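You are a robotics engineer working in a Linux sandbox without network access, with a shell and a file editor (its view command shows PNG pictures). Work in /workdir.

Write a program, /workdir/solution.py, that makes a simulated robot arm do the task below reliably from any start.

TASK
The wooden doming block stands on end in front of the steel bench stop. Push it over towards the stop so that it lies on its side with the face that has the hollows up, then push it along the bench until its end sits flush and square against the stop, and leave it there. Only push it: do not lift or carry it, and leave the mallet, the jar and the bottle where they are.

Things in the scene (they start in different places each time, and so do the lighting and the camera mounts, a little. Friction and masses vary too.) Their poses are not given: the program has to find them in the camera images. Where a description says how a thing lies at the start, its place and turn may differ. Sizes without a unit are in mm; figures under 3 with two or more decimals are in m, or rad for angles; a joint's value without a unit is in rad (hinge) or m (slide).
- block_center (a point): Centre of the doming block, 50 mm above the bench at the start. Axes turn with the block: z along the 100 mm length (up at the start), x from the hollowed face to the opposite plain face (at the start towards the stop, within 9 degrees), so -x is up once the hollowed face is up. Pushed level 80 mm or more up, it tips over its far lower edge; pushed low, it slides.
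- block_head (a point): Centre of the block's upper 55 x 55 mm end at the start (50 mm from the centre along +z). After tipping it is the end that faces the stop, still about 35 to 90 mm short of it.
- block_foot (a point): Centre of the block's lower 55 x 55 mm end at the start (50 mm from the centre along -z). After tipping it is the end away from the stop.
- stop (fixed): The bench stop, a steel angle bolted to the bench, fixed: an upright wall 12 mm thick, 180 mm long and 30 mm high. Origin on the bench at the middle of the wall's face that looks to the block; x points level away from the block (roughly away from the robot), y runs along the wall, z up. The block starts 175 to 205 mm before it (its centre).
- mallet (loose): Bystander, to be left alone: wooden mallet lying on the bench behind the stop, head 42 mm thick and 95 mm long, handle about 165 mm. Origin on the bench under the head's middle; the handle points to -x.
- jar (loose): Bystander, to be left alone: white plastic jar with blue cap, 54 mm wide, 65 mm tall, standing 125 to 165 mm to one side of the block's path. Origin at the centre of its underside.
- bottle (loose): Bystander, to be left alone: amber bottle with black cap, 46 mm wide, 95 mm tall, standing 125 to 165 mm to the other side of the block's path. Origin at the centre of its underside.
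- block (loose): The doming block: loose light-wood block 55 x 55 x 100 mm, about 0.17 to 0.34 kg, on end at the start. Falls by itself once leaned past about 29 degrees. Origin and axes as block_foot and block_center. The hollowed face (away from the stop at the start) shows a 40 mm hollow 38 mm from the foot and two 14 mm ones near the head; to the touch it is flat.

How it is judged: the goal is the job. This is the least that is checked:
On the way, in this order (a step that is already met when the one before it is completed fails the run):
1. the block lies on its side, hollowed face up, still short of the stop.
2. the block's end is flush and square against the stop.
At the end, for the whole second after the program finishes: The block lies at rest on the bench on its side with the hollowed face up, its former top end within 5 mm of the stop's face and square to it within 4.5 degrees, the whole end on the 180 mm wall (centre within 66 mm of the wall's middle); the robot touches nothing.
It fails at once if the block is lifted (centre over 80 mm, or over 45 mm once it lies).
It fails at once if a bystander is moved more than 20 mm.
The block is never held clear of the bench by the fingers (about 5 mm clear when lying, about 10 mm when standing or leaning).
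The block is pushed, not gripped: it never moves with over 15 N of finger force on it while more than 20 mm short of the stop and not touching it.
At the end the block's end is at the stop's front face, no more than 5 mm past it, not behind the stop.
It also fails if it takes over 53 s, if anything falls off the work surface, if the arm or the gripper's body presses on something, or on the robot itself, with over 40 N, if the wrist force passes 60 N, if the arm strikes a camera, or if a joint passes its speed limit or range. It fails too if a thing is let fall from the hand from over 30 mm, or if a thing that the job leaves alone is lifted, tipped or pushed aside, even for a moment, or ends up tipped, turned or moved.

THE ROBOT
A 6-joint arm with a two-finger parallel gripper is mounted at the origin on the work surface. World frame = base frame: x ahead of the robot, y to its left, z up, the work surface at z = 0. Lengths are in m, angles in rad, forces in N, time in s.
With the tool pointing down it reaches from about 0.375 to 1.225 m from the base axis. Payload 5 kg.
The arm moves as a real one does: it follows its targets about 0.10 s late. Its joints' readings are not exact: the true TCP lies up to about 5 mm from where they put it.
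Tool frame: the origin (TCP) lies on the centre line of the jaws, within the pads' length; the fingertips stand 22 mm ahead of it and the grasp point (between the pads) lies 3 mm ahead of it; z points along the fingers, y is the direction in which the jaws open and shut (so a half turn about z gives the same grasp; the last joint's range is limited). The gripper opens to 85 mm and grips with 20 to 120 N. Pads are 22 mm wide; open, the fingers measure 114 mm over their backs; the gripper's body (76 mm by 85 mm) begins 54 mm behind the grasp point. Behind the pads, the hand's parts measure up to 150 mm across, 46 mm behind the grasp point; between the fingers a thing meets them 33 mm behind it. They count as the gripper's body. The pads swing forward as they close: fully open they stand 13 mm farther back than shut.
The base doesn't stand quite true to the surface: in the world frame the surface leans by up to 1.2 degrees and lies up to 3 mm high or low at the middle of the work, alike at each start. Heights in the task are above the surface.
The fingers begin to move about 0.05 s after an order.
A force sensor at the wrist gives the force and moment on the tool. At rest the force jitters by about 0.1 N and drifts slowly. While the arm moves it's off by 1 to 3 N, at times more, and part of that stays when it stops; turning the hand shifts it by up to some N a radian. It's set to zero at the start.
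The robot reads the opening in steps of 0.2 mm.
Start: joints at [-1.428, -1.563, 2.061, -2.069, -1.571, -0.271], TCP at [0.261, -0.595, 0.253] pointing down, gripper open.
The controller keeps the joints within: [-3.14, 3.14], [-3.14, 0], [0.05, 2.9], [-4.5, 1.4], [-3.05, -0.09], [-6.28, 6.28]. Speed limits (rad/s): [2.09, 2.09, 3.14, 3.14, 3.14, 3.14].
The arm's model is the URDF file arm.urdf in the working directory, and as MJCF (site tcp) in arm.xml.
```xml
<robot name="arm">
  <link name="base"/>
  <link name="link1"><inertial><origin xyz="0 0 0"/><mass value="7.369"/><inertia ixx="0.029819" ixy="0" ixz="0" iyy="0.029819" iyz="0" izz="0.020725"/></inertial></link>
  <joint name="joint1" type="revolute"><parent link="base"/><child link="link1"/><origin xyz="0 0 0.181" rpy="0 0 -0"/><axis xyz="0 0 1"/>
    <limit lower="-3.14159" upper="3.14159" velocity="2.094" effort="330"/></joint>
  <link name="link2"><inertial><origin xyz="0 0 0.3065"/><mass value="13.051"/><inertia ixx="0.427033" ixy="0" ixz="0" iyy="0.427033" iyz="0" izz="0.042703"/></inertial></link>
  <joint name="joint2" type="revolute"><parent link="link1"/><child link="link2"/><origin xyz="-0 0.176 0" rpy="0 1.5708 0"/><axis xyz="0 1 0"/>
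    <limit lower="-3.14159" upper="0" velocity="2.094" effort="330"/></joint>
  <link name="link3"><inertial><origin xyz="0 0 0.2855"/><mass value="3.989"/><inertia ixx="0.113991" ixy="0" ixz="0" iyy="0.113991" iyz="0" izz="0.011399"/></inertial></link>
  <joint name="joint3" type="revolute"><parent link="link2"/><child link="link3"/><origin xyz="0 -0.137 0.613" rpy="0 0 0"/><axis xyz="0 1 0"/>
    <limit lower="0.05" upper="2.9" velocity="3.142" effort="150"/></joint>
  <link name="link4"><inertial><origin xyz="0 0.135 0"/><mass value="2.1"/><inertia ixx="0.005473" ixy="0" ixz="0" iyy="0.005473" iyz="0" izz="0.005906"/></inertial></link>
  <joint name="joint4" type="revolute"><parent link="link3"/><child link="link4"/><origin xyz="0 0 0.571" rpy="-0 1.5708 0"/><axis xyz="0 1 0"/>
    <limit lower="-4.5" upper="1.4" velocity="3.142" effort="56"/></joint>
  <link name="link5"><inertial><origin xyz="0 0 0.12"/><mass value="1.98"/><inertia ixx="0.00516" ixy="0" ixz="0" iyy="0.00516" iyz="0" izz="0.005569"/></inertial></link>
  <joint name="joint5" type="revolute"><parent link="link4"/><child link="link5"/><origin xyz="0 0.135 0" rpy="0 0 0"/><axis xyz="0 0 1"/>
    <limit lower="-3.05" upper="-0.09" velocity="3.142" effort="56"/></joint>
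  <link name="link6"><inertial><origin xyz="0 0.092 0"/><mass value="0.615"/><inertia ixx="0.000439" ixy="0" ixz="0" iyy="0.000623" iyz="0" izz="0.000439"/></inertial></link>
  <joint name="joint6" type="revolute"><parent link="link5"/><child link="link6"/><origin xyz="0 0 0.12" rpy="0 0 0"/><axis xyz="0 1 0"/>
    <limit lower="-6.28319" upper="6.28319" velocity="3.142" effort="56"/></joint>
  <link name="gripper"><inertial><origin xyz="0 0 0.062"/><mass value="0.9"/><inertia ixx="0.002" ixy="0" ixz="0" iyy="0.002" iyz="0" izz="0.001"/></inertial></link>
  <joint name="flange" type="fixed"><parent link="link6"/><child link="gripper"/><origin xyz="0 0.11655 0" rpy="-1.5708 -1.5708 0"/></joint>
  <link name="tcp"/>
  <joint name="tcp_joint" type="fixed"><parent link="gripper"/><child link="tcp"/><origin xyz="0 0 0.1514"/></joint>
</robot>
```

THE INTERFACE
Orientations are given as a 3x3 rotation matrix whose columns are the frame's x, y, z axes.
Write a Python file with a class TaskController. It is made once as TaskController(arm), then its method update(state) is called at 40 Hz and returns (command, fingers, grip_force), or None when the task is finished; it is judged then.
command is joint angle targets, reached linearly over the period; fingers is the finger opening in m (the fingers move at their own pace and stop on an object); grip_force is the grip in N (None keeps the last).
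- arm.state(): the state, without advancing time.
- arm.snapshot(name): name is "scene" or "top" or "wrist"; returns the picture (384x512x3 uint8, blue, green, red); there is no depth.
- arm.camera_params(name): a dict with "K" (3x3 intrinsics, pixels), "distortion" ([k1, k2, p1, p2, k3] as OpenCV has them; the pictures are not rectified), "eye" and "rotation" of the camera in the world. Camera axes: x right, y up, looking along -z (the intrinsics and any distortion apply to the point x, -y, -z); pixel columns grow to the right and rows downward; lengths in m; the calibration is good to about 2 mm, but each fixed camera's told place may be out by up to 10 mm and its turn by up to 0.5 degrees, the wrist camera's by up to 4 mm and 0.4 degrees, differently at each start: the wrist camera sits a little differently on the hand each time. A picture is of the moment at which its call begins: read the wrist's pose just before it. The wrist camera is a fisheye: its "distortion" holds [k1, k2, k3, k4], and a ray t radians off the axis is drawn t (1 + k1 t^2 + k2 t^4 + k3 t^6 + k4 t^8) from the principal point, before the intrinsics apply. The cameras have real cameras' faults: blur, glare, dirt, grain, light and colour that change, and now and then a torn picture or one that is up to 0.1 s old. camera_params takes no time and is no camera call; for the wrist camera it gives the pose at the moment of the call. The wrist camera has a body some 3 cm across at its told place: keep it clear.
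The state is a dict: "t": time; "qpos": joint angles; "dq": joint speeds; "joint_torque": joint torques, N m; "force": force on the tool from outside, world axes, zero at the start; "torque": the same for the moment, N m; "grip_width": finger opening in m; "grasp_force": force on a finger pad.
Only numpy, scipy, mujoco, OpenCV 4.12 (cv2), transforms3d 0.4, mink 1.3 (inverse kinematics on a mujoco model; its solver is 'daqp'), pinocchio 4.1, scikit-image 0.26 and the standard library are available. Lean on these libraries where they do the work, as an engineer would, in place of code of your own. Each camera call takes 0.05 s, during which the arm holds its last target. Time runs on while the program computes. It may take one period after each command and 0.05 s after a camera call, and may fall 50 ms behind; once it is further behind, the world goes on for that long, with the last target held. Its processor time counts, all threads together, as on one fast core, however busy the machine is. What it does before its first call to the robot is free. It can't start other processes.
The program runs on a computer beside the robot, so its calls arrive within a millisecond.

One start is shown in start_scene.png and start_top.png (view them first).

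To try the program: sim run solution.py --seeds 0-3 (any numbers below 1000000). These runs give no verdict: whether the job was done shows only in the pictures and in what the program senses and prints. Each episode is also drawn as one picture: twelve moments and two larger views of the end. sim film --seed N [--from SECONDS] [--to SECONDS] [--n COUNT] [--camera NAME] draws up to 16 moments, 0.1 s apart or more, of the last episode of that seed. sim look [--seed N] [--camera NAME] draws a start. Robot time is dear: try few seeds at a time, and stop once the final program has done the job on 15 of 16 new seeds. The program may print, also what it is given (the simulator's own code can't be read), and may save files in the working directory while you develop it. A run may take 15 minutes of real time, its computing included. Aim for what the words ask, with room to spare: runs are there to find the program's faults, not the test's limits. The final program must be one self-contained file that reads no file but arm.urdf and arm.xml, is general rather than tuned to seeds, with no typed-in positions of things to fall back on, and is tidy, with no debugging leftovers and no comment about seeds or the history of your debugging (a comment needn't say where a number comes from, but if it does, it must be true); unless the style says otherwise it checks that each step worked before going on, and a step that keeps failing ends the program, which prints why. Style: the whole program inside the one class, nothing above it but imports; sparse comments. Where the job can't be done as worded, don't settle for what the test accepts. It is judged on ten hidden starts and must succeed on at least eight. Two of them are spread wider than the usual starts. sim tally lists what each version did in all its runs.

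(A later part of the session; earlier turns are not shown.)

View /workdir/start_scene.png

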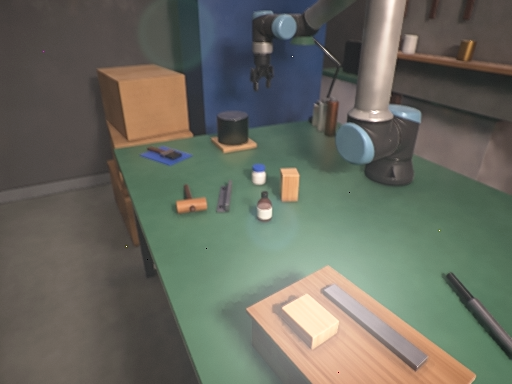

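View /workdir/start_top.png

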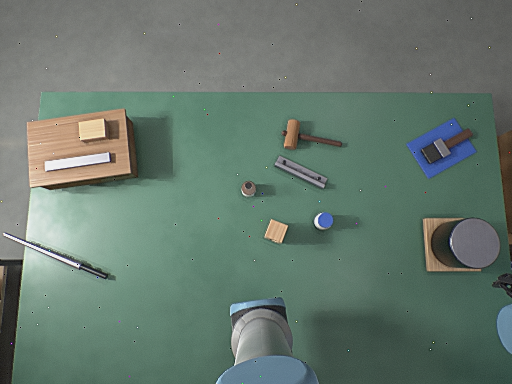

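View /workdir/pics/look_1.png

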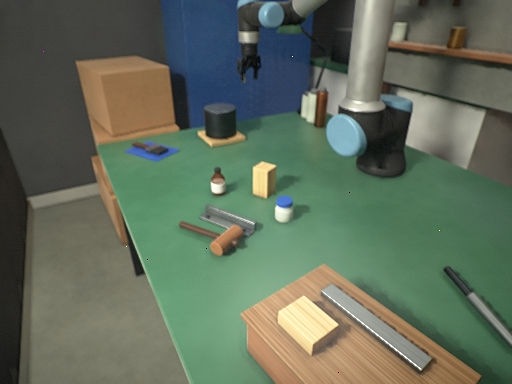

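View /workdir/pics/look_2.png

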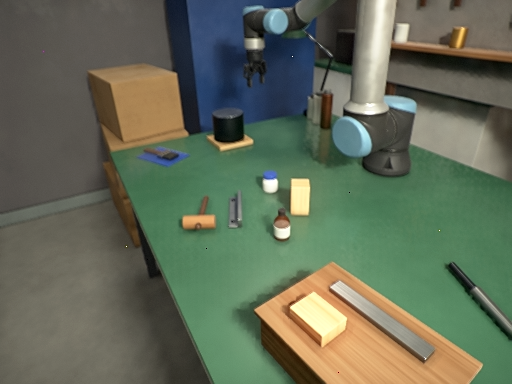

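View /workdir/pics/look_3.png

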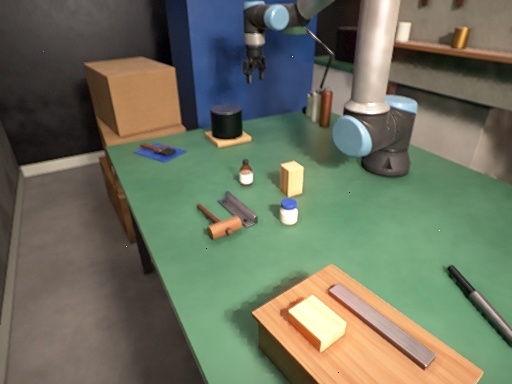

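```bash
cd /workdir; mkdir -p dev data; cat > dev/probe0.py <<'E'
import numpy as np, cv2, pickle, time, mujoco
class TaskController:
    def __init__(s, arm):
        s.arm=arm
    def update(s, st):
        d={}
        for n in ('scene','top','wrist'):
            p=s.arm.camera_params(n); d[n]=(p,s.arm.snapshot(n))
            print(n,{k:np.round(v,4).tolist() for k,v in p.items()})
        print(st)
        pickle.dump((st,d),open('data/p0.pkl','wb'))
        cv2.imwrite('data/w0.png',d['wrist'][1])
        m=mujoco.MjModel.from_xml_path('arm.xml');dd=mujoco.MjData(m);dd.qpos[:]=st['qpos'];mujoco.mj_kinematics(m,dd)
        R=dd.site_xmat[0].reshape(3,3);p=dd.site_xpos[0]
        print(p,R); w=d['wrist'][0]
        print(R.T@(np.array(w['eye'])-p), R.T@np.array(w['rotation']))
        return None
E
sim run dev/probe0.py --seeds 1
for s in 1 2 3 4 5 6 7 8 9 10 11 12; do sim look --seed $s --camera top; done; ls pics
```

```text
seed 1: ran (1.45 s)
  peaks (forces smoothed over 0.04 s; joint_speed as a share of its limit): {'wrist_N': 0.06, 'joint_speed': 0.0}
  printed:
    scene {'K': [[345.6907, 0.0, 259.2227], [0.0, 345.2533, 191.7293], [0.0, 0.0, 1.0]], 'distortion': [-0.0562, 0.0644, 0.0006, 0.0008, -0.0208], 'eye': [1.0203, 0.8346, 0.5942], 'rotation': [[-0.8717, -0.2532, 0.4197], [0.4901, -0.4382, 0.7536], [-0.0069, 0.8625, 0.506]]}
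    top {'K': [[370.9653, 0.0, 257.036], [0.0, 371.0987, 191.5747], [0.0, 0.0, 1.0]], 'distortion': [0.0087, -0.0566, -0.0004, 0.0001, 0.0376], 'eye': [0.3163, 0.0476, 1.2206], 'rotation': [[-0.0397, 0.9713, -0.2344], [-0.9991, -0.0425, -0.0067], [-0.0165, 0.234, 0.9721]]}
    wrist {'K': [[239.696, 0.0, 264.1496], [0.0, 239.792, 190.876], [0.0, 0.0, 1.0]], 'distortion': [-0.0232, -0.0004, -0.0001, -0.0005], 'eye': [0.2773, -0.6758, 0.3741], 'rotation': [[-0.9157, 0.3819, 0.1247], [-0.4018, -0.8706, -0.2841], [0.0001, -0.3103, 0.9507]]}
    {'t': 0.0, 'qpos': array([-1.42799949, -1.56329854,  2.06120031, -2.06880187, -1.57079866,
           -0.27099857]), 'dq': array([-0.00018051,  0.00026672, -0.00053856, -0.00020293,  0.00156004,
            0.00050202]), 'joint_torque': array([-7.97445810e-01, -4.21358923e+01, -4.15507577e+01, -4.16689788e+00,
            1.06823339e-02,  4.33521803e-02]), 'force': array([0., 0., 0.]), 'torque': array([0.00532294, 0.00354842, 0.00200574]), 'grasp_force': 0.0, 'grip_width': 0.08531000000000001}
    [ 0.26135735 -0.5951596   0.25334253] [[ 4.02090659e-01 -9.15599859e-01  8.05175200e-06]
     [-9.15599854e-01 -4.02090658e-01 -9.72577077e-05]
     [ 9.22866777e-05  3.17342328e-05 -9.99999995e-01]]
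    [ 0.0802503   0.01783874 -0.12077478] [[-3.61728179e-04  9.50624358e-01  3.10343679e-01]
     [ 9.99999933e-01  3.60745814e-04  6.05599461e-05]
     [-5.43854231e-05  3.10343680e-01 -9.50624425e-01]]
1 run
picture: /workdir/pics/look_4.png
picture: /workdir/pics/look_5.png
picture: /workdir/pics/look_6.png
picture: /workdir/pics/look_7.png
picture: /workdir/pics/look_8.png
picture: /workdir/pics/look_9.png
picture: /workdir/pics/look_10.png
picture: /workdir/pics/look_11.png
picture: /workdir/pics/look_12.png
picture: /workdir/pics/look_13.png
picture: /workdir/pics/look_14.png
picture: /workdir/pics/look_15.png
look_1.png
look_10.png
look_11.png
look_12.png
look_13.png
look_14.png
look_15.png
look_2.png
look_3.png
look_4.png
look_5.png
look_6.png
look_7.png
look_8.png
look_9.png
```

```bash
cd /workdir; python -c "
import cv2,numpy as np
im=[cv2.imread(f'pics/look_{i}.png') for i in range(4,16)]
print(im[0].shape)
cv2.imwrite('data/m.png',np.vstack([np.hstack(im[i*3:i*3+3]) for i in range(4)]))"
```

View /workdir/data/m.png

View /workdir/data/w0.png

```text
(384, 512, 3)
```

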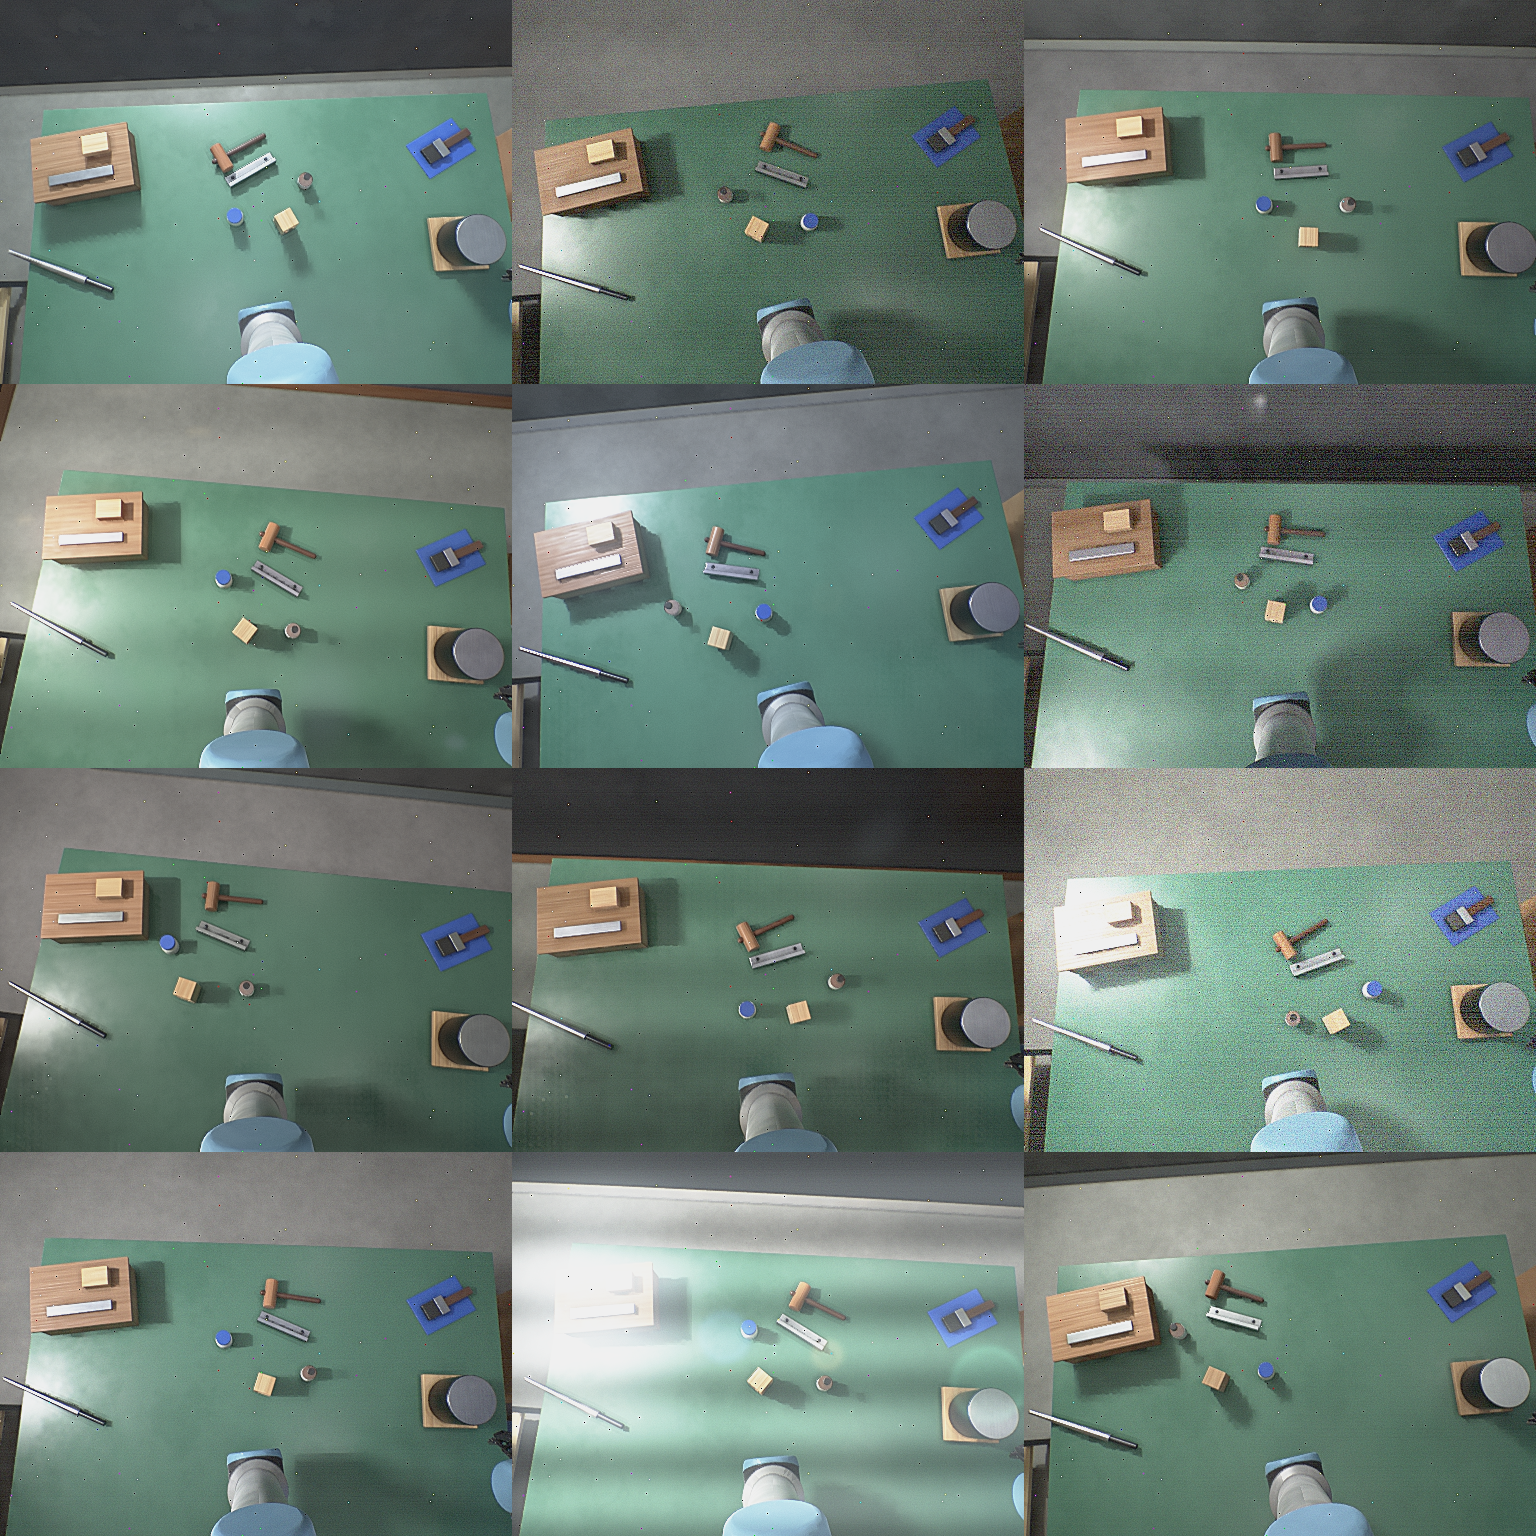

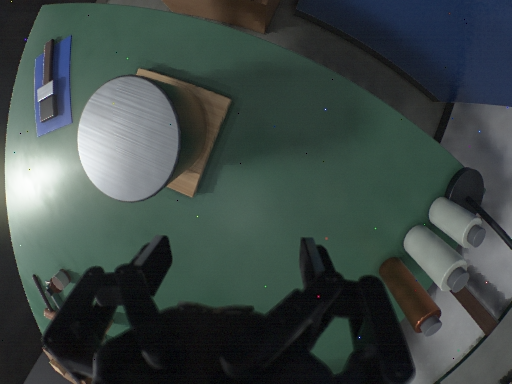

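```bash
cd /workdir; cat > dev/probe1.py <<'E'
import numpy as np, cv2, pickle, time, mujoco, os
from scipy.spatial.transform import Rotation as Rot
class TaskController:
    def __init__(s, arm):
        s.arm=arm; s.m=mujoco.MjModel.from_xml_path('arm.xml'); s.d=mujoco.MjData(s.m); s.g=s.run(); s.log=[]
    def fk(s,q):
        s.d.qpos[:]=q; mujoco.mj_kinematics(s.m,s.d); mujoco.mj_comPos(s.m,s.d)
        return s.d.site_xpos[0].copy(), s.d.site_xmat[0].reshape(3,3).copy()
    def ik(s,p,R,q):
        q=q.copy(); J=np.zeros((6,6))
        for i in range(100):
            a,B=s.fk(q); e=np.r_[p-a,Rot.from_matrix(R@B.T).as_rotvec()]
            if np.linalg.norm(e)<1e-6: break
            mujoco.mj_jacSite(s.m,s.d,J[:3],J[3:],0); dq=np.linalg.solve(J,e); q+=dq/max(1,abs(dq).max()/.2)
        return q
    def go(s,p,yaw,tilt,T):
        R=Rot.from_euler('ZYX',[yaw,-tilt,np.pi]).as_matrix()
        q1=s.ik(np.array(p),R,s.q); q0=s.q; n=int(T*40); print(np.round(q1,2))
        for i in range(1,n+1):
            u=i/n; s.q=q0+(q1-q0)*u**3*(10-15*u+6*u*u); yield
        for i in range(14): yield
    def snap(s,n):
        p=s.arm.camera_params(n); im=s.arm.snapshot(n); s.log.append((n,p,im,s.st)); return p,im
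    def run(s):
        s.q=s.st['qpos'].copy()
        for i in range(3): p,im=s.snap('top'); yield
        s.snap('scene')
        xs=np.arange(.3,.75,.003); ys=np.arange(-.4,.4,.003)
        P=np.stack([*np.meshgrid(xs,ys),np.full((len(ys),len(xs)),.1)],-1).reshape(-1,3)
        c=(P-p['eye'])@np.array(p['rotation'])*[1,-1,-1]
        uv=(c[:,:2]/c[:,2:]*np.diag(p['K'])[:2]+np.array(p['K'])[:2,2]).reshape(len(ys),len(xs),2).astype('f4')
        r=cv2.remap(cv2.GaussianBlur(im,(0,0),1),uv,None,1).astype('f4')
        w=np.clip((r[...,2]-r[...,0])/40,-.5,1)
        sc=cv2.blur(w,(17,17))*2-cv2.blur(w,(35,35))*3
        j,i=np.unravel_index(sc.argmax(),sc.shape); b=np.array([xs[i],ys[j],0]); print('block',b)
        yield from s.go(b+[-.02,0,.25],0,.3,2.2); s.snap('wrist'); s.snap('wrist')
        yield from s.go(b+[-.06,0,.14],0,.2,1); s.snap('wrist'); s.snap('wrist')
        yield from s.go(b+[.06,0,.14],0,.2,1); s.snap('wrist'); s.snap('wrist')
        k=len([f for f in os.listdir('data') if f.startswith('p1_')])
        pickle.dump(s.log,open('data/p1_%d.pkl'%(b[0]*1e3*1000+(b[1]+.5)*1000),'wb'))
    def update(s, st):
        s.st=st
        try: next(s.g)
        except StopIteration: return None
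        return s.q,0.028,20
E
sim run dev/probe1.py --seeds 9,11,2,7 || true; ls data
```

```text
seed 9: ran (7.12 s)
  peaks (forces smoothed over 0.04 s; joint_speed as a share of its limit): {'wrist_N': 1.11, 'joint_speed': 0.32}
  printed:
    block [ 0.408 -0.109  0.   ]
    [-0.9  -2.25  2.56 -2.07 -1.34 -0.88]
    [-0.94 -2.16  2.72 -2.24 -1.41 -0.93]
    [-0.67 -1.8   2.56 -2.49 -1.45 -0.66]
seed 11: ran (7.12 s)
  peaks (forces smoothed over 0.04 s; joint_speed as a share of its limit): {'wrist_N': 1.5, 'joint_speed': 0.47}
  printed:
    block [0.468 0.083 0.   ]
    [-0.26 -2.07  2.52 -2.31 -1.5  -0.25]
    [-0.27 -1.96  2.66 -2.46 -1.52 -0.26]
    [-0.2  -1.68  2.48 -2.57 -1.53 -0.19]
seed 2: ran (7.12 s)
  peaks (forces smoothed over 0.04 s; joint_speed as a share of its limit): {'wrist_N': 1.52, 'joint_speed': 0.49}
  printed:
    block [0.489 0.092 0.   ]
    [-0.22 -2.01  2.49 -2.35 -1.51 -0.21]
    [-0.23 -1.9   2.63 -2.5  -1.53 -0.22]
    [-0.17 -1.63  2.44 -2.58 -1.54 -0.17]
seed 7: ran (7.12 s)
  peaks (forces smoothed over 0.04 s; joint_speed as a share of its limit): {'wrist_N': 2.01, 'joint_speed': 0.68}
  printed:
    block [0.48  0.272 0.   ]
    [ 0.24 -1.85  2.4  -2.41 -1.64  0.23]
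    [ 0.25 -1.73  2.52 -2.56 -1.62  0.24]
    [ 0.19 -1.54  2.35 -2.58 -1.61  0.19]
seed 2 drawn, picture: /workdir/pics/film_5_2.png
seed 7 drawn, picture: /workdir/pics/film_5_7.png
seed 9 drawn, picture: /workdir/pics/film_5_9.png
seed 11 drawn, picture: /workdir/pics/film_5_11.png
4 run
m.png
p0.pkl
p1_408391.pkl
p1_468583.pkl
p1_480772.pkl
p1_489592.pkl
w0.png
```

```bash
cd /workdir; python -c "
import cv2,numpy as np,pickle,glob
rows=[]
for f in sorted(glob.glob('data/p1_*')):
    L=pickle.load(open(f,'rb')); rows.append(np.hstack([L[i][2] for i in (4,6,8)]))
cv2.imwrite('data/m.png',np.vstack(rows))"
```

View /workdir/data/m.png

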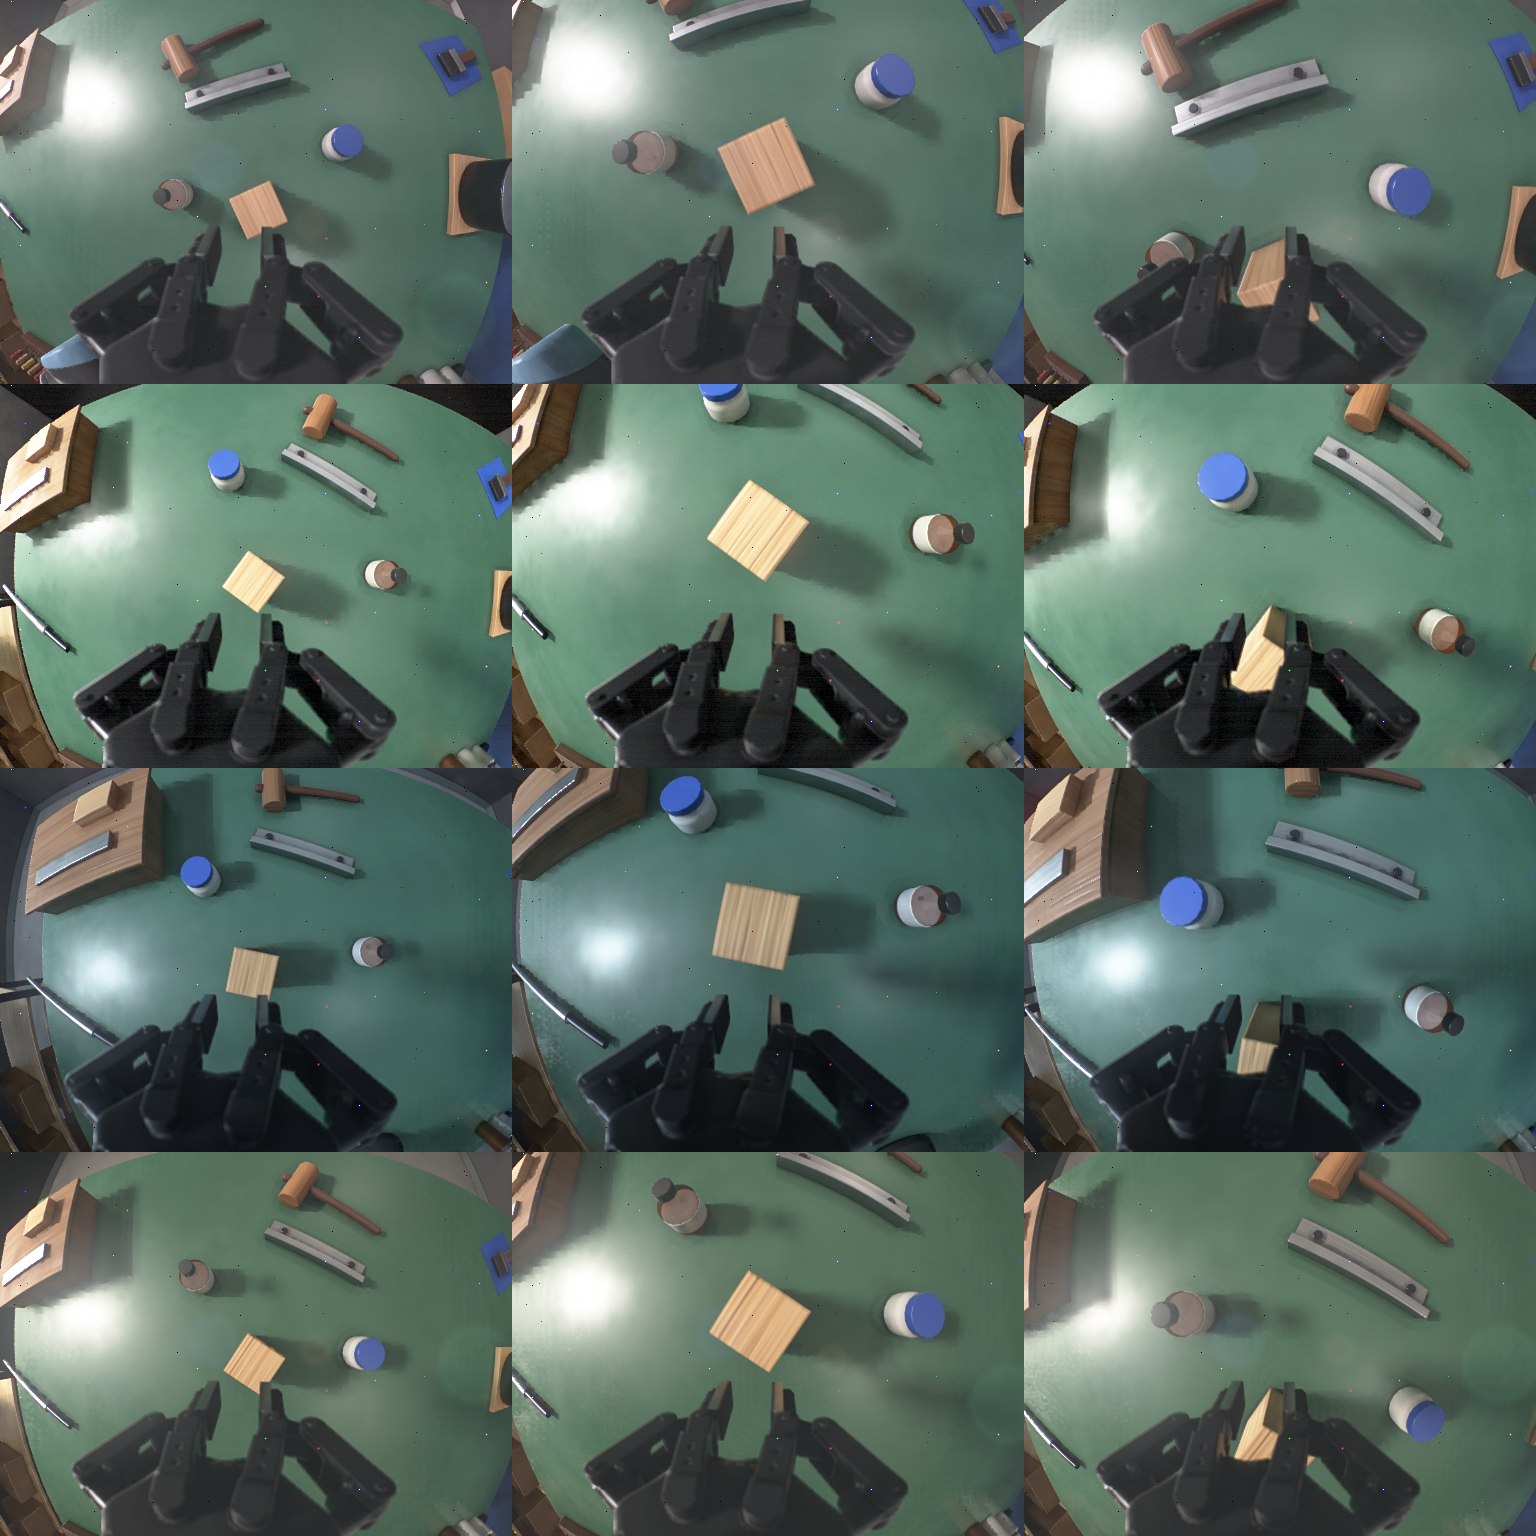

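```bash
cd /workdir; cat > solution.py <<'E'
import itertools

import cv2
import mink
import mujoco
import numpy as np
from scipy.ndimage import gaussian_filter1d
from scipy.optimize import least_squares
from scipy.spatial.transform import Rotation


class TaskController:
    """Tips the doming block over and slides it to the stop with two spread fingertips.

    A thing's pose is (x, y, z, yaw), z being the height of the bench under it.
    The hand's pose is (x, y, z, yaw) of the nose: midway between the fingertips' front edges.
    """

    DT = 0.025
    WIDTH, LENGTH = 0.055, 0.100
    STANDING = (WIDTH, WIDTH, LENGTH)
    LYING = (LENGTH, WIDTH, WIDTH)
    WALL = (0.012, 0.180, 0.030)
    STOP_DISTANCE = 0.190

    OPENING, GRIP = 0.028, 20.0
    NOSE = np.array([0.011, 0.0, 0.021])
    LEAN = 0.12
    TIP_HEIGHT, SLIDE_HEIGHT, CLEAR_HEIGHT = 0.086, 0.017, 0.135
    STANDOFF = 0.018
    SEAT_FORCE, BUMP_FORCE = 9.0, 12.0
    TRIES = 3
    TIME_LIMIT = 49.0

    def __init__(self, arm):
        self.arm = arm
        model = mujoco.MjModel.from_xml_path("arm.xml")
        self.config = mink.Configuration(model)
        self.ik_task = mink.FrameTask("tcp", "site", position_cost=1.0, orientation_cost=0.3)
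        self.ik_limits = [mink.ConfigurationLimit(model)]
        self.state = arm.state()
        self.q = np.array(self.state["qpos"], dtype=float)
        self.hand = None
        self.steps = self.run()

    def update(self, state):
        self.state = state
        try:
            next(self.steps)
        except StopIteration:
            return None
        return self.q.copy(), self.OPENING, self.GRIP

    # The job

    def run(self):
        try:
            block, stop = yield from self.survey()
            block = yield from self.tip_over(block, stop)
            yield from self.bring_to_stop(block, stop)
        except RuntimeError as error:
            print(f"Giving up: {error}")
            if self.hand is not None and self.hand[2] < self.CLEAR_HEIGHT:
                yield from self.withdraw()

    def survey(self):
        for camera in ("top", "scene", "top"):
            view = yield from self.capture(camera)
            for spot in self.block_candidates(view):
                found = yield from self.inspect(spot)
                if found is not None:
                    return found
        raise RuntimeError("no standing block with the stop behind it was found")

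    def inspect(self, spot):
        wide = yield from self.look(self.shift(spot, 0.05), 0.40)
        block = self.find_block([wide], spot, self.STANDING, 0.05, np.pi / 4)
        if block is None:
            return None
        rough = self.search_stop(wide, block)
        block[3] = rough[3] + self.wrap(block[3] - rough[3], np.pi / 2)
        for aside in (0.0, 0.04, -0.04):
            view = yield from self.look(self.shift(rough, 0.01, aside), 0.29)
            stop = self.find_stop(view, rough)
            if stop is not None:
                break
        else:
            return None
        close = yield from self.look(block, 0.29)
        block = self.find_block([close, wide], block, self.STANDING, 0.015, 0.1)
        if block is None or abs(self.offset(block, stop)[2]) > 0.35:
            return None
        return block, stop

    def tip_over(self, block, stop):
        for _ in range(self.TRIES):
            yield from self.tip(block)
            fallen = self.shift(block, (self.WIDTH + self.LENGTH) / 2)
            lying = yield from self.locate(fallen, self.LYING)
            if lying is not None:
                return lying
            block = yield from self.locate(block, self.STANDING)
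            if block is None:
                raise RuntimeError("the block was not found again after tipping")
        raise RuntimeError("the block does not tip over")

    def tip(self, block):
        """The nose follows the arc that the touched spot makes about the far lower edge."""
        def arc(angle):
            ahead = self.TIP_HEIGHT * np.sin(angle) - self.WIDTH * np.cos(angle)
            up = self.TIP_HEIGHT * np.cos(angle) + self.WIDTH * np.sin(angle)
            return self.shift(block, self.WIDTH / 2 + ahead, up=up)

        yield from self.descend(self.shift(arc(0.0), -self.STANDOFF))
        if (yield from self.follow(map(arc, np.linspace(0.0, 0.68, 18)), 0.035, self.BUMP_FORCE)):
            raise RuntimeError("the block resists being tipped")
        yield from self.wait(0.5)

    def bring_to_stop(self, block, stop):
        for _ in range(self.TRIES):
            pressed = yield from self.slide(block, stop)
            yield from self.withdraw()
            expected = self.shift(stop, -self.LENGTH / 2, self.offset(block, stop)[1])
            block = yield from self.locate(expected, self.LYING)
            if block is None:
                raise RuntimeError("the block was not found again after sliding")
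            ahead, aside, skew = self.offset(self.shift(block, self.LENGTH / 2), stop)
            report = f"gap {-ahead * 1e3:.1f} mm, skew {np.degrees(skew):.1f} deg, {aside * 1e3:.0f} mm off centre"
            if pressed and abs(ahead) < 0.003 and abs(skew) < 0.04 and abs(aside) < 0.06:
                print(f"Done: {report}")
                return
            print(f"Not seated yet: {report}")
        raise RuntimeError("the block does not sit flush against the stop")

    def slide(self, block, stop):
        """Steers the block square, then creeps on; returns whether the stop was felt."""
        foot = self.shift(block, -self.LENGTH / 2, up=self.SLIDE_HEIGHT)
        ahead, _, skew = self.offset(foot, stop)
        travel = max(-ahead - self.LENGTH - 0.008, 0.0)
        path = [foot]
        for left in np.clip(np.linspace(1.0, -0.4, 15)[1:], 0.0, None):
            path.append(self.shift(path[-1], travel / 14))
            path[-1][3] = stop[3] + skew * left
        if travel < 0.01:
            path = [self.shift(path[-1], -0.008)]
            yield from self.descend(self.shift(path[0], -0.01))
        else:
            yield from self.descend(self.shift(foot, -self.STANDOFF))
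        rest = self.force()
        if (yield from self.follow(path, 0.03, self.BUMP_FORCE)):
            return False
        remaining = -self.offset(self.hand, stop)[0] - self.LENGTH
        beyond = self.shift(self.hand, remaining + 0.012)
        return (yield from self.follow([beyond], 0.004, self.SEAT_FORCE, rest))

    def locate(self, guess, size):
        for aside in (0.0, 0.035):
            view = yield from self.look(self.shift(guess, -0.005, aside), 0.285)
            block = self.find_block([view], guess, size, 0.05, 0.6)
            if block is not None:
                return block
        return None

    # Motion

    @staticmethod
    def wrap(angle, period=2 * np.pi):
        return (angle + period / 2) % period - period / 2

    @staticmethod
    def shift(pose, ahead, aside=0.0, up=0.0):
        c, s = np.cos(pose[3]), np.sin(pose[3])
        return pose + np.array([c * ahead - s * aside, s * ahead + c * aside, up, 0.0])

    def offset(self, pose, frame):
        """(ahead, aside, turn) of a pose in another's frame."""
        c, s = np.cos(frame[3]), np.sin(frame[3])
        x, y, _, turn = pose - frame
        return c * x + s * y, c * y - s * x, self.wrap(turn)

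    def tool_rotation(self, yaw):
        return Rotation.from_euler("ZYX", [yaw, -self.LEAN, np.pi]).as_matrix()

    def tcp_frame(self, q):
        self.config.update(q)
        return self.config.get_transform_frame_to_world("tcp", "site")

    def solve(self, hand):
        rotation = self.tool_rotation(hand[3])
        position = hand[:3] - rotation @ self.NOSE
        self.ik_task.set_target(mink.SE3.from_rotation_and_translation(mink.SO3.from_matrix(rotation), position))
        self.config.update(self.q)
        for _ in range(80):
            if np.linalg.norm(self.ik_task.compute_error(self.config)) < 2e-5:
                return self.config.q.copy()
            step = mink.solve_ik(self.config, [self.ik_task], 1.0, "daqp", damping=1e-6, limits=self.ik_limits)
            self.config.integrate_inplace(step / max(1.0, np.abs(step).max() / 0.2), 1.0)
        raise RuntimeError(f"the hand cannot reach {np.round(hand, 3)}")

    def force(self):
        return np.array(self.state["force"], dtype=float)

    def wait(self, seconds):
        for _ in range(round(seconds / self.DT)):
            yield

    def ramp(self, seconds):
        u = np.linspace(0.0, 1.0, int(seconds / self.DT) + 2)[1:]
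        return u ** 3 * (10 - 15 * u + 6 * u * u)

    def fly(self, hand):
        """Joint-space move, for use above everything on the bench."""
        start, end = self.q, self.solve(hand)
        for u in self.ramp(0.55 + 1.3 * np.abs(end - start).max()):
            self.q = start + u * (end - start)
            yield
        self.hand = hand

    def follow(self, waypoints, speed, limit=np.inf, rest=None):
        """Moves along straight legs; halts and returns True if the force changes by the limit."""
        path = np.array([self.hand, *waypoints])
        legs = np.linalg.norm(np.diff(path, axis=0) * [1, 1, 1, 0.08], axis=1)
        marks = np.concatenate([[0.0], np.cumsum(legs)])
        rest = self.force() if rest is None else rest
        done = pace = 0.0
        while done < marks[-1]:
            if np.linalg.norm(self.force() - rest) > limit:
                return True
            pace = min(speed, pace + 0.4 * self.DT, np.sqrt(0.8 * (marks[-1] - done)))
            done = min(done + pace * self.DT, marks[-1])
            hand = np.array([np.interp(done, marks, column) for column in path.T])
            self.q, self.hand = self.solve(hand), hand
            yield
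        return False

    def descend(self, hand):
        self.check_time(6.0)
        above = hand.copy()
        above[2] = self.CLEAR_HEIGHT
        yield from self.fly(above)
        yield from self.wait(0.15)
        if (yield from self.follow([hand], 0.08, self.BUMP_FORCE)):
            raise RuntimeError("the fingers met something on the way down")
        yield from self.wait(0.25)

    def withdraw(self):
        yield from self.follow([self.shift(self.hand, -0.015)], 0.04)
        above = self.hand.copy()
        above[2] = self.CLEAR_HEIGHT
        yield from self.follow([above], 0.15)

    def check_time(self, needed):
        if self.state["t"] + needed > self.TIME_LIMIT:
            raise RuntimeError("out of time")

    def look(self, spot, height):
        """Takes a wrist picture with the lens at the given height straight over the spot."""
        self.check_time(2.0)
        eye = np.array(self.arm.camera_params("wrist")["eye"])
        mount = self.tcp_frame(self.arm.state()["qpos"]).inverse().apply(eye)
        nose = np.array([spot[0], spot[1], height]) + self.tool_rotation(spot[3]) @ (self.NOSE - mount)
        nose[2] = max(nose[2], self.CLEAR_HEIGHT)
        yield from self.fly(np.append(nose, spot[3]))
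        yield from self.wait(0.4)
        return (yield from self.capture("wrist"))

    # Vision

    def capture(self, camera):
        view = {key: np.array(value, dtype=float) for key, value in self.arm.camera_params(camera).items()}
        frames = []
        for _ in range(3):
            frames.append(self.arm.snapshot(camera))
            yield
        a, b, c = frames
        median = np.maximum(np.minimum(a, b), np.minimum(np.maximum(a, b), c))
        view["image"] = cv2.medianBlur(median, 3).astype(np.float32)
        return view

    @staticmethod
    def project(view, points):
        local = ((points - view["eye"]) @ view["rotation"] * [1, -1, -1]).reshape(-1, 1, 3)
        lens = cv2.fisheye if len(view["distortion"]) == 4 else cv2
        pixels = lens.projectPoints(local, np.zeros(3), np.zeros(3), view["K"], view["distortion"])[0]
        return pixels.reshape(*points.shape[:-1], 2)

    @staticmethod
    def sample(view, pixels):
        return cv2.remap(view["image"], pixels.astype(np.float32), None, cv2.INTER_LINEAR,
                         borderMode=cv2.BORDER_REPLICATE)

    @staticmethod
    def place(pose, points):
        return points @ Rotation.from_euler("z", pose[3]).as_matrix().T + pose[:3]

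    @staticmethod
    def woodiness(bgr):
        return (2 * bgr[..., 2] - bgr[..., 1] - bgr[..., 0]) / (bgr.sum(-1) + 30)

    @staticmethod
    def greyness(bgr):
        return -np.abs(2 * bgr[..., 1] - bgr[..., 0] - bgr[..., 2]) / (bgr.sum(-1) + 30)

    def plan_view(self, view, pose, height, reach, cell):
        """The picture resampled onto a level square about the pose; columns run ahead, rows aside."""
        ticks = np.arange(-round(reach / cell), round(reach / cell) + 1) * cell
        ahead, aside = np.meshgrid(ticks, ticks)
        points = self.place(pose, np.dstack([ahead, aside, np.full_like(ahead, height)]))
        return self.sample(view, self.project(view, points)), ticks

    @staticmethod
    def contrast(feature, length, width, band):
        """How far a rectangle (in cells) stands out from the bands along its sides."""
        def mean(nx, ny):
            return cv2.blur(feature, (int(nx) | 1, int(ny) | 1))

        dx, dy = round((length + band) / 2) + 1, round((width + band) / 2) + 1
        ends, sides = mean(band, width), mean(length, band)
        around = [np.roll(ends, dx, 1), np.roll(ends, -dx, 1), np.roll(sides, dy, 0), np.roll(sides, -dy, 0)]
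        return mean(length, width) - np.array(around)

    def block_candidates(self, view):
        """The likeliest places of an isolated wooden square in the area before the robot."""
        cell, middle = 0.005, np.array([0.65, 0.0, 0.0, 0.0])
        plan, ticks = self.plan_view(view, middle, 0.09, 0.6, cell)
        wood = self.woodiness(plan)
        wood = np.minimum(wood - np.median(wood), 0.3)
        bright = cv2.blur(plan[..., 2], (9, 9)) / (cv2.blur(plan[..., 2], (31, 31)) + 10)
        score = self.contrast(wood, 11, 11, 5).min(0) * np.minimum(bright, 1.3)
        x, y = np.meshgrid(ticks + middle[0], ticks)
        score[(x < 0.28) | (np.hypot(x, y) > 0.95) | (np.abs(y) > 0.52)] = -1.0
        for _ in range(2):
            best = np.unravel_index(score.argmax(), score.shape)
            score[np.hypot(x - x[best], y - y[best]) < 0.07] = -1.0
            yield np.array([x[best], y[best], 0.0, np.arctan2(y[best], x[best])])

    def search(self, view, feature, guesses, size, reach, sides=slice(None)):
        """Best match of a box's top face near any of the guesses."""
        cell, matches = 0.003, []
        for guess in guesses:
            plan, ticks = self.plan_view(view, guess, size[2], reach + max(size[:2]) / 2 + 0.02, cell)
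            score = self.contrast(feature(plan), size[0] / cell, size[1] / cell, 4)[sides].mean(0)
            near = np.abs(ticks) <= reach
            score, ticks = score[np.ix_(near, near)], ticks[near]
            row, column = np.unravel_index(score.argmax(), score.shape)
            matches.append((score.max(), self.shift(guess, ticks[column], ticks[row])))
        return max(matches, key=lambda match: match[0])[1]

    def search_stop(self, view, block):
        """The stop lies off one of the block's faces, on the side away from the robot."""
        bearing = np.arctan2(block[1], block[0])
        faces = [bearing + self.wrap(block[3] + k * np.pi / 2 - bearing) for k in range(4)]
        yaws = [face + turn for face in faces if abs(face - bearing) < 1.4 for turn in np.linspace(-0.2, 0.2, 9)]
        depth = 0.036
        guesses = [self.shift(np.append(block[:3], yaw), self.STOP_DISTANCE + depth / 2) for yaw in yaws]
        match = self.search(view, self.greyness, guesses, (depth, self.WALL[1], 0.015), 0.05)
        return self.shift(match, -depth / 2)

    def find_stop(self, view, guess):
        thick, length, height = self.WALL
        front = 0.0 if self.offset(np.append(view["eye"], 0.0), guess)[0] > -0.01 else -height
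        edges = [((0, y * length / 2, height + front), (0, 0, height + front), (-1, 0, 0), 20) for y in (-1, 1)]
        edges += [((0, y * length / 2, height), (thick, y * length / 2, height), (0, y, 0), 5) for y in (-1, 1)]
        return self.fit([view], lambda *_: edges, self.greyness, guess, [0, 1, 3], (16, 7, 4))

    def find_block(self, views, guess, size, reach, turn):
        guesses = [guess + [0, 0, 0, angle] for angle in np.linspace(-turn, turn, int(turn / 0.05) + 1)]
        match = self.search(views[0], self.woodiness, guesses, size, reach)
        pose = self.fit(views, lambda view, pose: self.outline(view, pose, size), self.woodiness, match,
                        [0, 1, 2, 3], (8, 5, 4))
        return pose if pose is not None and abs(pose[2]) < 0.02 else None

    def outline(self, view, pose, size):
        """The box's edges between a seen and a hidden face, as (start, end, outward, samples)."""
        half, axes = np.array(size) / 2, np.eye(3)
        centre = half * axes[2]
        eye = Rotation.from_euler("z", -pose[3]).apply(view["eye"] - pose[:3]) - centre
        edges = []
        for (i, j), a, b in itertools.product(itertools.combinations(range(3), 2), (-1, 1), (-1, 1)):
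            if (a * eye[i] > half[i]) != (b * eye[j] > half[j]):
                outward, along = a * axes[i] + b * axes[j], half * axes[3 - i - j]
                middle = centre + outward * half
                edges.append((middle - along, middle + along, outward, 14))
        return edges

    def edge_points(self, view, edges, feature, pose, span):
        """Finds where the feature drops across each edge, within span pixels of its predicted place."""
        points, pixels, normals = [], [], []
        for start, end, outward, count in edges:
            line = np.linspace(start, end, count + 2)[1:-1]
            here, along, out = (self.project(view, self.place(pose, line + 0.01 * np.array(step)))
                                for step in ((0, 0, 0), np.subtract(end, start), np.multiply(outward, 0.1)))
            across = (along - here)[:, ::-1] * [1, -1]
            if np.linalg.norm(across, axis=1).mean() < 0.06:
                continue
            across *= np.sign((across * (out - here)).sum(1, keepdims=True))
            points.append(line)
            pixels.append(here)
            normals.append(across / (np.linalg.norm(across, axis=1, keepdims=True) + 1e-12))
        points, pixels, normals = map(np.concatenate, (points, pixels, normals))
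        steps = np.arange(-span, span + 0.1, 0.25)
        colours = self.sample(view, pixels[:, None] + normals[:, None] * steps[:, None])
        drop = -gaussian_filter1d(feature(colours), 4.0, axis=1, order=1, mode="nearest")
        peak, strength = drop.argmax(1), drop.max(1)
        clear = strength > max(0.25 * np.median(strength), 0.001)
        return points, pixels + normals * steps[peak, None], normals, clear

    def fit(self, views, model, feature, guess, free, spans):
        """Fits the free pose entries to the pictures' edges; None if too few of them agree."""
        pose = guess.copy()

        def misfit(values, found):
            trial = pose.copy()
            trial[free] = values
            return np.concatenate([((self.project(view, self.place(trial, points)) - pixels) * normals).sum(1) * clear
                                   for view, (points, pixels, normals, clear) in zip(views, found)])

        for span in spans:
            found = [self.edge_points(view, model(view, pose), feature, pose, span) for view in views]
            result = least_squares(misfit, pose[free], args=(found,), loss="soft_l1" if span == spans[0] else "cauchy",
                                   f_scale=0.7, x_scale="jac", max_nfev=25)
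            pose[free] = result.x
        agreed = np.concatenate([item[3] for item in found]) & (np.abs(result.fun) < 1.5)
        self.note = (agreed.mean(), pose.copy())
        return pose if agreed.mean() > 0.7 else None
E
cat > dev/off.py <<'E'
import sys; sys.path.insert(0,'.')
import numpy as np, cv2, pickle, glob, time
from solution import TaskController as T
np.set_printoptions(precision=4,suppress=True)
c=T.__new__(T)
def mk(p,im):
    v={k:np.array(x,float) for k,x in p.items()}; v['image']=cv2.medianBlur(im,3).astype('f4'); return v
for f in sorted(glob.glob('data/p1_*')):
    L=pickle.load(open(f,'rb')); V=[mk(l[1],l[2]) for l in L]
    print(f); t=time.time()
    s=list(c.block_candidates(V[0])); print('top',s,time.time()-t); print('scene',list(c.block_candidates(V[3])))
    for vs in ([4],[6],[7],[6,4]):
        t=time.time(); b=c.find_block([V[i] for i in vs],s[0],c.STANDING,.05,np.pi/4); print(vs,c.note,time.time()-t)
    t=time.time(); r=c.search_stop(V[4],b); print('rough',r,time.time()-t)
    for i in (4,8):
        st=c.find_stop(V[i],r); print(c.note, c.offset(b,c.note[1]))
E
python dev/off.py
```

```text
data/p1_408391.pkl
top [array([ 0.41  , -0.11  ,  0.    , -0.2621]), array([0.655 , 0.025 , 0.    , 0.0381])] 0.0391390323638916
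scene [array([0.705 , 0.135 , 0.    , 0.1892]), array([ 0.775 , -0.39  ,  0.    , -0.4662])]
[4] (np.float64(0.9464285714285714), array([ 0.4019, -0.1195,  0.0053,  0.423 ])) 0.0260009765625
[6] (np.float64(1.0), array([ 0.4009, -0.1192,  0.0013,  0.4229])) 0.02419590950012207
[7] (np.float64(1.0), array([ 0.4009, -0.1192,  0.0013,  0.4221])) 0.023234128952026367
[6, 4] (np.float64(0.9642857142857143), array([ 0.4011, -0.1192,  0.0015,  0.4224])) 0.0258176326751709
rough [ 0.587  -0.0856  0.0015  0.3224] 0.03474569320678711
(np.float64(0.9), array([ 0.5943, -0.0842,  0.0015,  0.3036])) (np.float64(-0.19487779511766837), np.float64(0.02431733997346816), np.float64(0.11888540841805817))
(np.float64(0.9), array([ 0.5894, -0.0819,  0.0015,  0.3028])) (np.float64(-0.19087214323624815), np.float64(0.02051150357999871), np.float64(0.11968933739911014))
data/p1_468583.pkl
top [array([0.47  , 0.08  , 0.    , 0.1686]), array([ 0.75  , -0.025 ,  0.    , -0.0333])] 0.02061939239501953
scene [array([ 0.525 , -0.065 ,  0.    , -0.1232]), array([0.555 , 0.175 , 0.    , 0.3054])]
[4] (np.float64(1.0), array([ 0.4769,  0.0785,  0.0095, -0.635 ])) 0.020928382873535156
[6] (np.float64(1.0), array([0.4758, 0.0794, 0.0021, 0.9341])) 0.02097630500793457
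[7] (np.float64(1.0), array([ 0.4758,  0.0794,  0.0022, -0.6353])) 0.020902395248413086
[6, 4] (np.float64(1.0), array([0.4759, 0.0792, 0.0024, 0.935 ])) 0.024732112884521484
rough [ 0.6404 -0.0394  0.0024 -0.5358] 0.029790163040161133
(np.float64(0.9), array([ 0.6364, -0.0718,  0.0024, -0.524 ])) (np.float64(-0.21461301878586792), np.float64(0.050459686819928296), np.float64(1.459059545271864))
(np.float64(0.9), array([ 0.6476, -0.0463,  0.0024, -0.5224])) (np.float64(-0.21143128818003404), np.float64(0.023120744933394013), np.float64(1.457454906400379))
data/p1_480772.pkl
top [array([0.48  , 0.265 , 0.    , 0.5044]), array([ 0.47  , -0.52  ,  0.    , -0.8359])] 0.02575826644897461
scene [array([0.53  , 0.145 , 0.    , 0.2671]), array([0.825 , 0.31  , 0.    , 0.3594])]
[4] (np.float64(0.9642857142857143), array([ 0.4797,  0.2689,  0.0093, -0.2032])) 0.020205259323120117
[6] (np.float64(1.0), array([ 0.479 ,  0.2695,  0.0044, -0.2064])) 0.021309614181518555
[7] (np.float64(1.0), array([0.479 , 0.2695, 0.0045, 1.3636])) 0.02281045913696289
[6, 4] (np.float64(0.9732142857142857), array([ 0.479 ,  0.2694,  0.0047, -0.2052])) 0.025888442993164062
rough [ 0.6634  0.1924  0.0047 -0.3052] 0.03026866912841797
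(np.float64(0.9), array([ 0.6703,  0.1842,  0.0047, -0.3032])) (np.float64(-0.20798152667407693), np.float64(0.024218806272486598), np.float64(0.0980287309561989))
(np.float64(0.92), array([ 0.6685,  0.1867,  0.0047, -0.3015])) (np.float64(-0.2055128118446083), np.float64(0.022702231524942794), np.float64(0.09636885357287772))
data/p1_489592.pkl
top [array([0.49  , 0.09  , 0.    , 0.1816]), array([0.79  , 0.01  , 0.    , 0.0127])] 0.020822763442993164
scene [array([0.825 , 0.12  , 0.    , 0.1444]), array([0.475 , 0.095 , 0.    , 0.1974])]
[4] (np.float64(0.9285714285714286), array([0.4806, 0.0867, 0.0076, 0.9742])) 0.02262401580810547
[6] (np.float64(1.0), array([ 0.4793,  0.0869,  0.0025, -0.5897])) 0.022313594818115234
[7] (np.float64(1.0), array([0.4794, 0.0869, 0.0025, 0.9811])) 0.020203590393066406
[6, 4] (np.float64(0.9603174603174603), array([ 0.4795,  0.0868,  0.0028, -0.5869])) 0.027257442474365234
rough [ 0.6426 -0.0059  0.0028 -0.4369] 0.03198671340942383
(np.float64(0.88), array([ 0.6501, -0.0146,  0.0028, -0.4598])) (np.float64(-0.197926550827286), np.float64(0.015158419228946077), np.float64(-0.1271203869109283))
(np.float64(0.88), array([ 0.6482, -0.0108,  0.0028, -0.4587])) (np.float64(-0.19448596853189698), np.float64(0.012837431868300178), np.float64(-0.1282198365212377))
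```

```bash
cd /workdir; python - <<'E'
s=open('solution.py').read()
s=s.replace('''        for camera in ("top", "scene", "top"):
            view = yield from self.capture(camera)
            for spot''','''        for picture in (self.capture("top"), self.look(self.WORK_AREA, 0.60)):
            view = yield from picture
            for spot''')
s=s.replace('''    STOP_DISTANCE = 0.190
''','''    STOP_DISTANCE = 0.190
    WORK_AREA = np.array([0.60, 0.0, 0.0, 0.0])
''')
s=s.replace('''        cell, middle = 0.005, np.array([0.65, 0.0, 0.0, 0.0])
''','''        cell, middle = 0.005, self.WORK_AREA
''')
s=s.replace(", sides=slice(None)","").replace("[sides]","")
s=s.replace("        self.note = (agreed.mean(), pose.copy())\n","")
open('solution.py','w').write(s)
E
cat > dev/tail.py <<'E'


import pickle, os
_Base = TaskController
class TaskController(_Base):
    def __init__(s, arm):
        s.views=[]; s.fits=[]; s.tr=[]; super().__init__(arm)
    def capture(s, cam):
        v = yield from super().capture(cam)
        v['t']=s.state['t']; s.views.append(v); return v
    def fit(s, views, model, feature, guess, free, spans):
        r=super().fit(views, model, feature, guess, free, spans)
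        print('t=%.1f fit'%s.state['t'], np.round(guess,4), None if r is None else np.round(r,4))
        s.fits.append(([i for i,v in enumerate(s.views) if v is views[0]][0], None if r is None else r.copy(), [] if r is None else model(views[0],r)))
        return r
    def update(s, st):
        r=super().update(st)
        s.tr.append((st['t'],*st['force'],*(s.hand if s.hand is not None else [0]*4),*st['qpos'],st['grasp_force'],st['grip_width']))
        if r is None:
            for v in s.views: v['image']=v['image'].astype('u1')
            n='data/r_%d.pkl'%(s.views[0]['eye'][0]*1e7%1e6); print(n)
            pickle.dump((s.views,s.fits,np.array(s.tr)),open(n,'wb'))
        return r
E
cat > dev/show.py <<'E'
import sys; sys.path.insert(0,'.')
import numpy as np, cv2, pickle
from solution import TaskController as T
rows=[]
for f in sys.argv[1:]:
    V,F,tr=pickle.load(open(f,'rb')); ims=[]
    for i,r,E in F:
        im=cv2.resize(V[i]['image'],None,fx=1.5,fy=1.5)
        for a,b,o,n in E:
            for p in T.project(V[i],T.place(r,np.linspace(a,b,8))): cv2.circle(im,tuple(np.round((p+.5)*1.5-.5).astype(int)),1,(0,0,255),-1)
        ims.append(im[:400,200:584])
    ims=(ims+[ims[0]*0]*5)[:5] if len(ims)<=5 else ims[-5:]
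    rows.append(np.hstack(ims))
cv2.imwrite('data/m.png',np.vstack(rows))
E
cat solution.py dev/tail.py > dev/logged.py; sim run dev/logged.py --seeds 9,2
```

```text
seed 9: ran (26.17 s)
  peaks (forces smoothed over 0.04 s; joint_speed as a share of its limit): {'wrist_N': 12.06, 'joint_speed': 0.51}
  printed:
    t=3.0 fit [ 0.6703  0.0246  0.     -0.2236] None
    t=4.8 fit [ 0.4015 -0.1204  0.      0.4186] [ 0.4027 -0.12    0.0075  0.4249]
    t=6.5 fit [ 0.5839 -0.0845  0.0075  0.2749] [ 0.5813 -0.0823  0.0075  0.3125]
    t=8.5 fit [ 0.4027 -0.12    0.0075  0.4249] [ 0.4019 -0.1189  0.0022  0.4305]
    t=14.7 fit [ 0.4723 -0.0865  0.0022  0.376 ] [ 0.472  -0.0867  0.0032  0.429 ]
    t=24.9 fit [ 0.5258 -0.0725  0.0075  0.3671] [ 0.5266 -0.073   0.0036  0.3125]
    Done: gap -0.8 mm, skew -0.0 deg, 26 mm off centre
    data/r_320321.pkl
seed 2: ran (24.7 s)
  peaks (forces smoothed over 0.04 s; joint_speed as a share of its limit): {'wrist_N': 10.89, 'joint_speed': 0.51}
  printed:
    t=3.0 fit [ 0.48    0.086   0.     -0.6037] [ 0.4821  0.0871  0.0103 -0.5955]
    t=5.0 fit [ 0.6416 -0.0057  0.0103 -0.4455] [ 6.445e-01 -6.000e-04  1.030e-02 -4.540e-01]
    t=6.6 fit [ 0.4794  0.0886  0.0103 -0.4955] [ 0.479   0.0877  0.0036 -0.5918]
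    t=12.7 fit [ 0.5434  0.0445  0.0036 -0.5373] [ 0.5434  0.0454  0.0038 -0.5905]
    t=23.4 fit [ 0.5997  0.0213  0.0103 -0.5086] [ 0.5995  0.0224  0.0039 -0.4537]
    Done: gap 0.5 mm, skew 0.0 deg, 1 mm off centre
    data/r_308458.pkl
seed 2 drawn, picture: /workdir/pics/film_7_2.png
seed 9 drawn, picture: /workdir/pics/film_7_9.png
2 run
```

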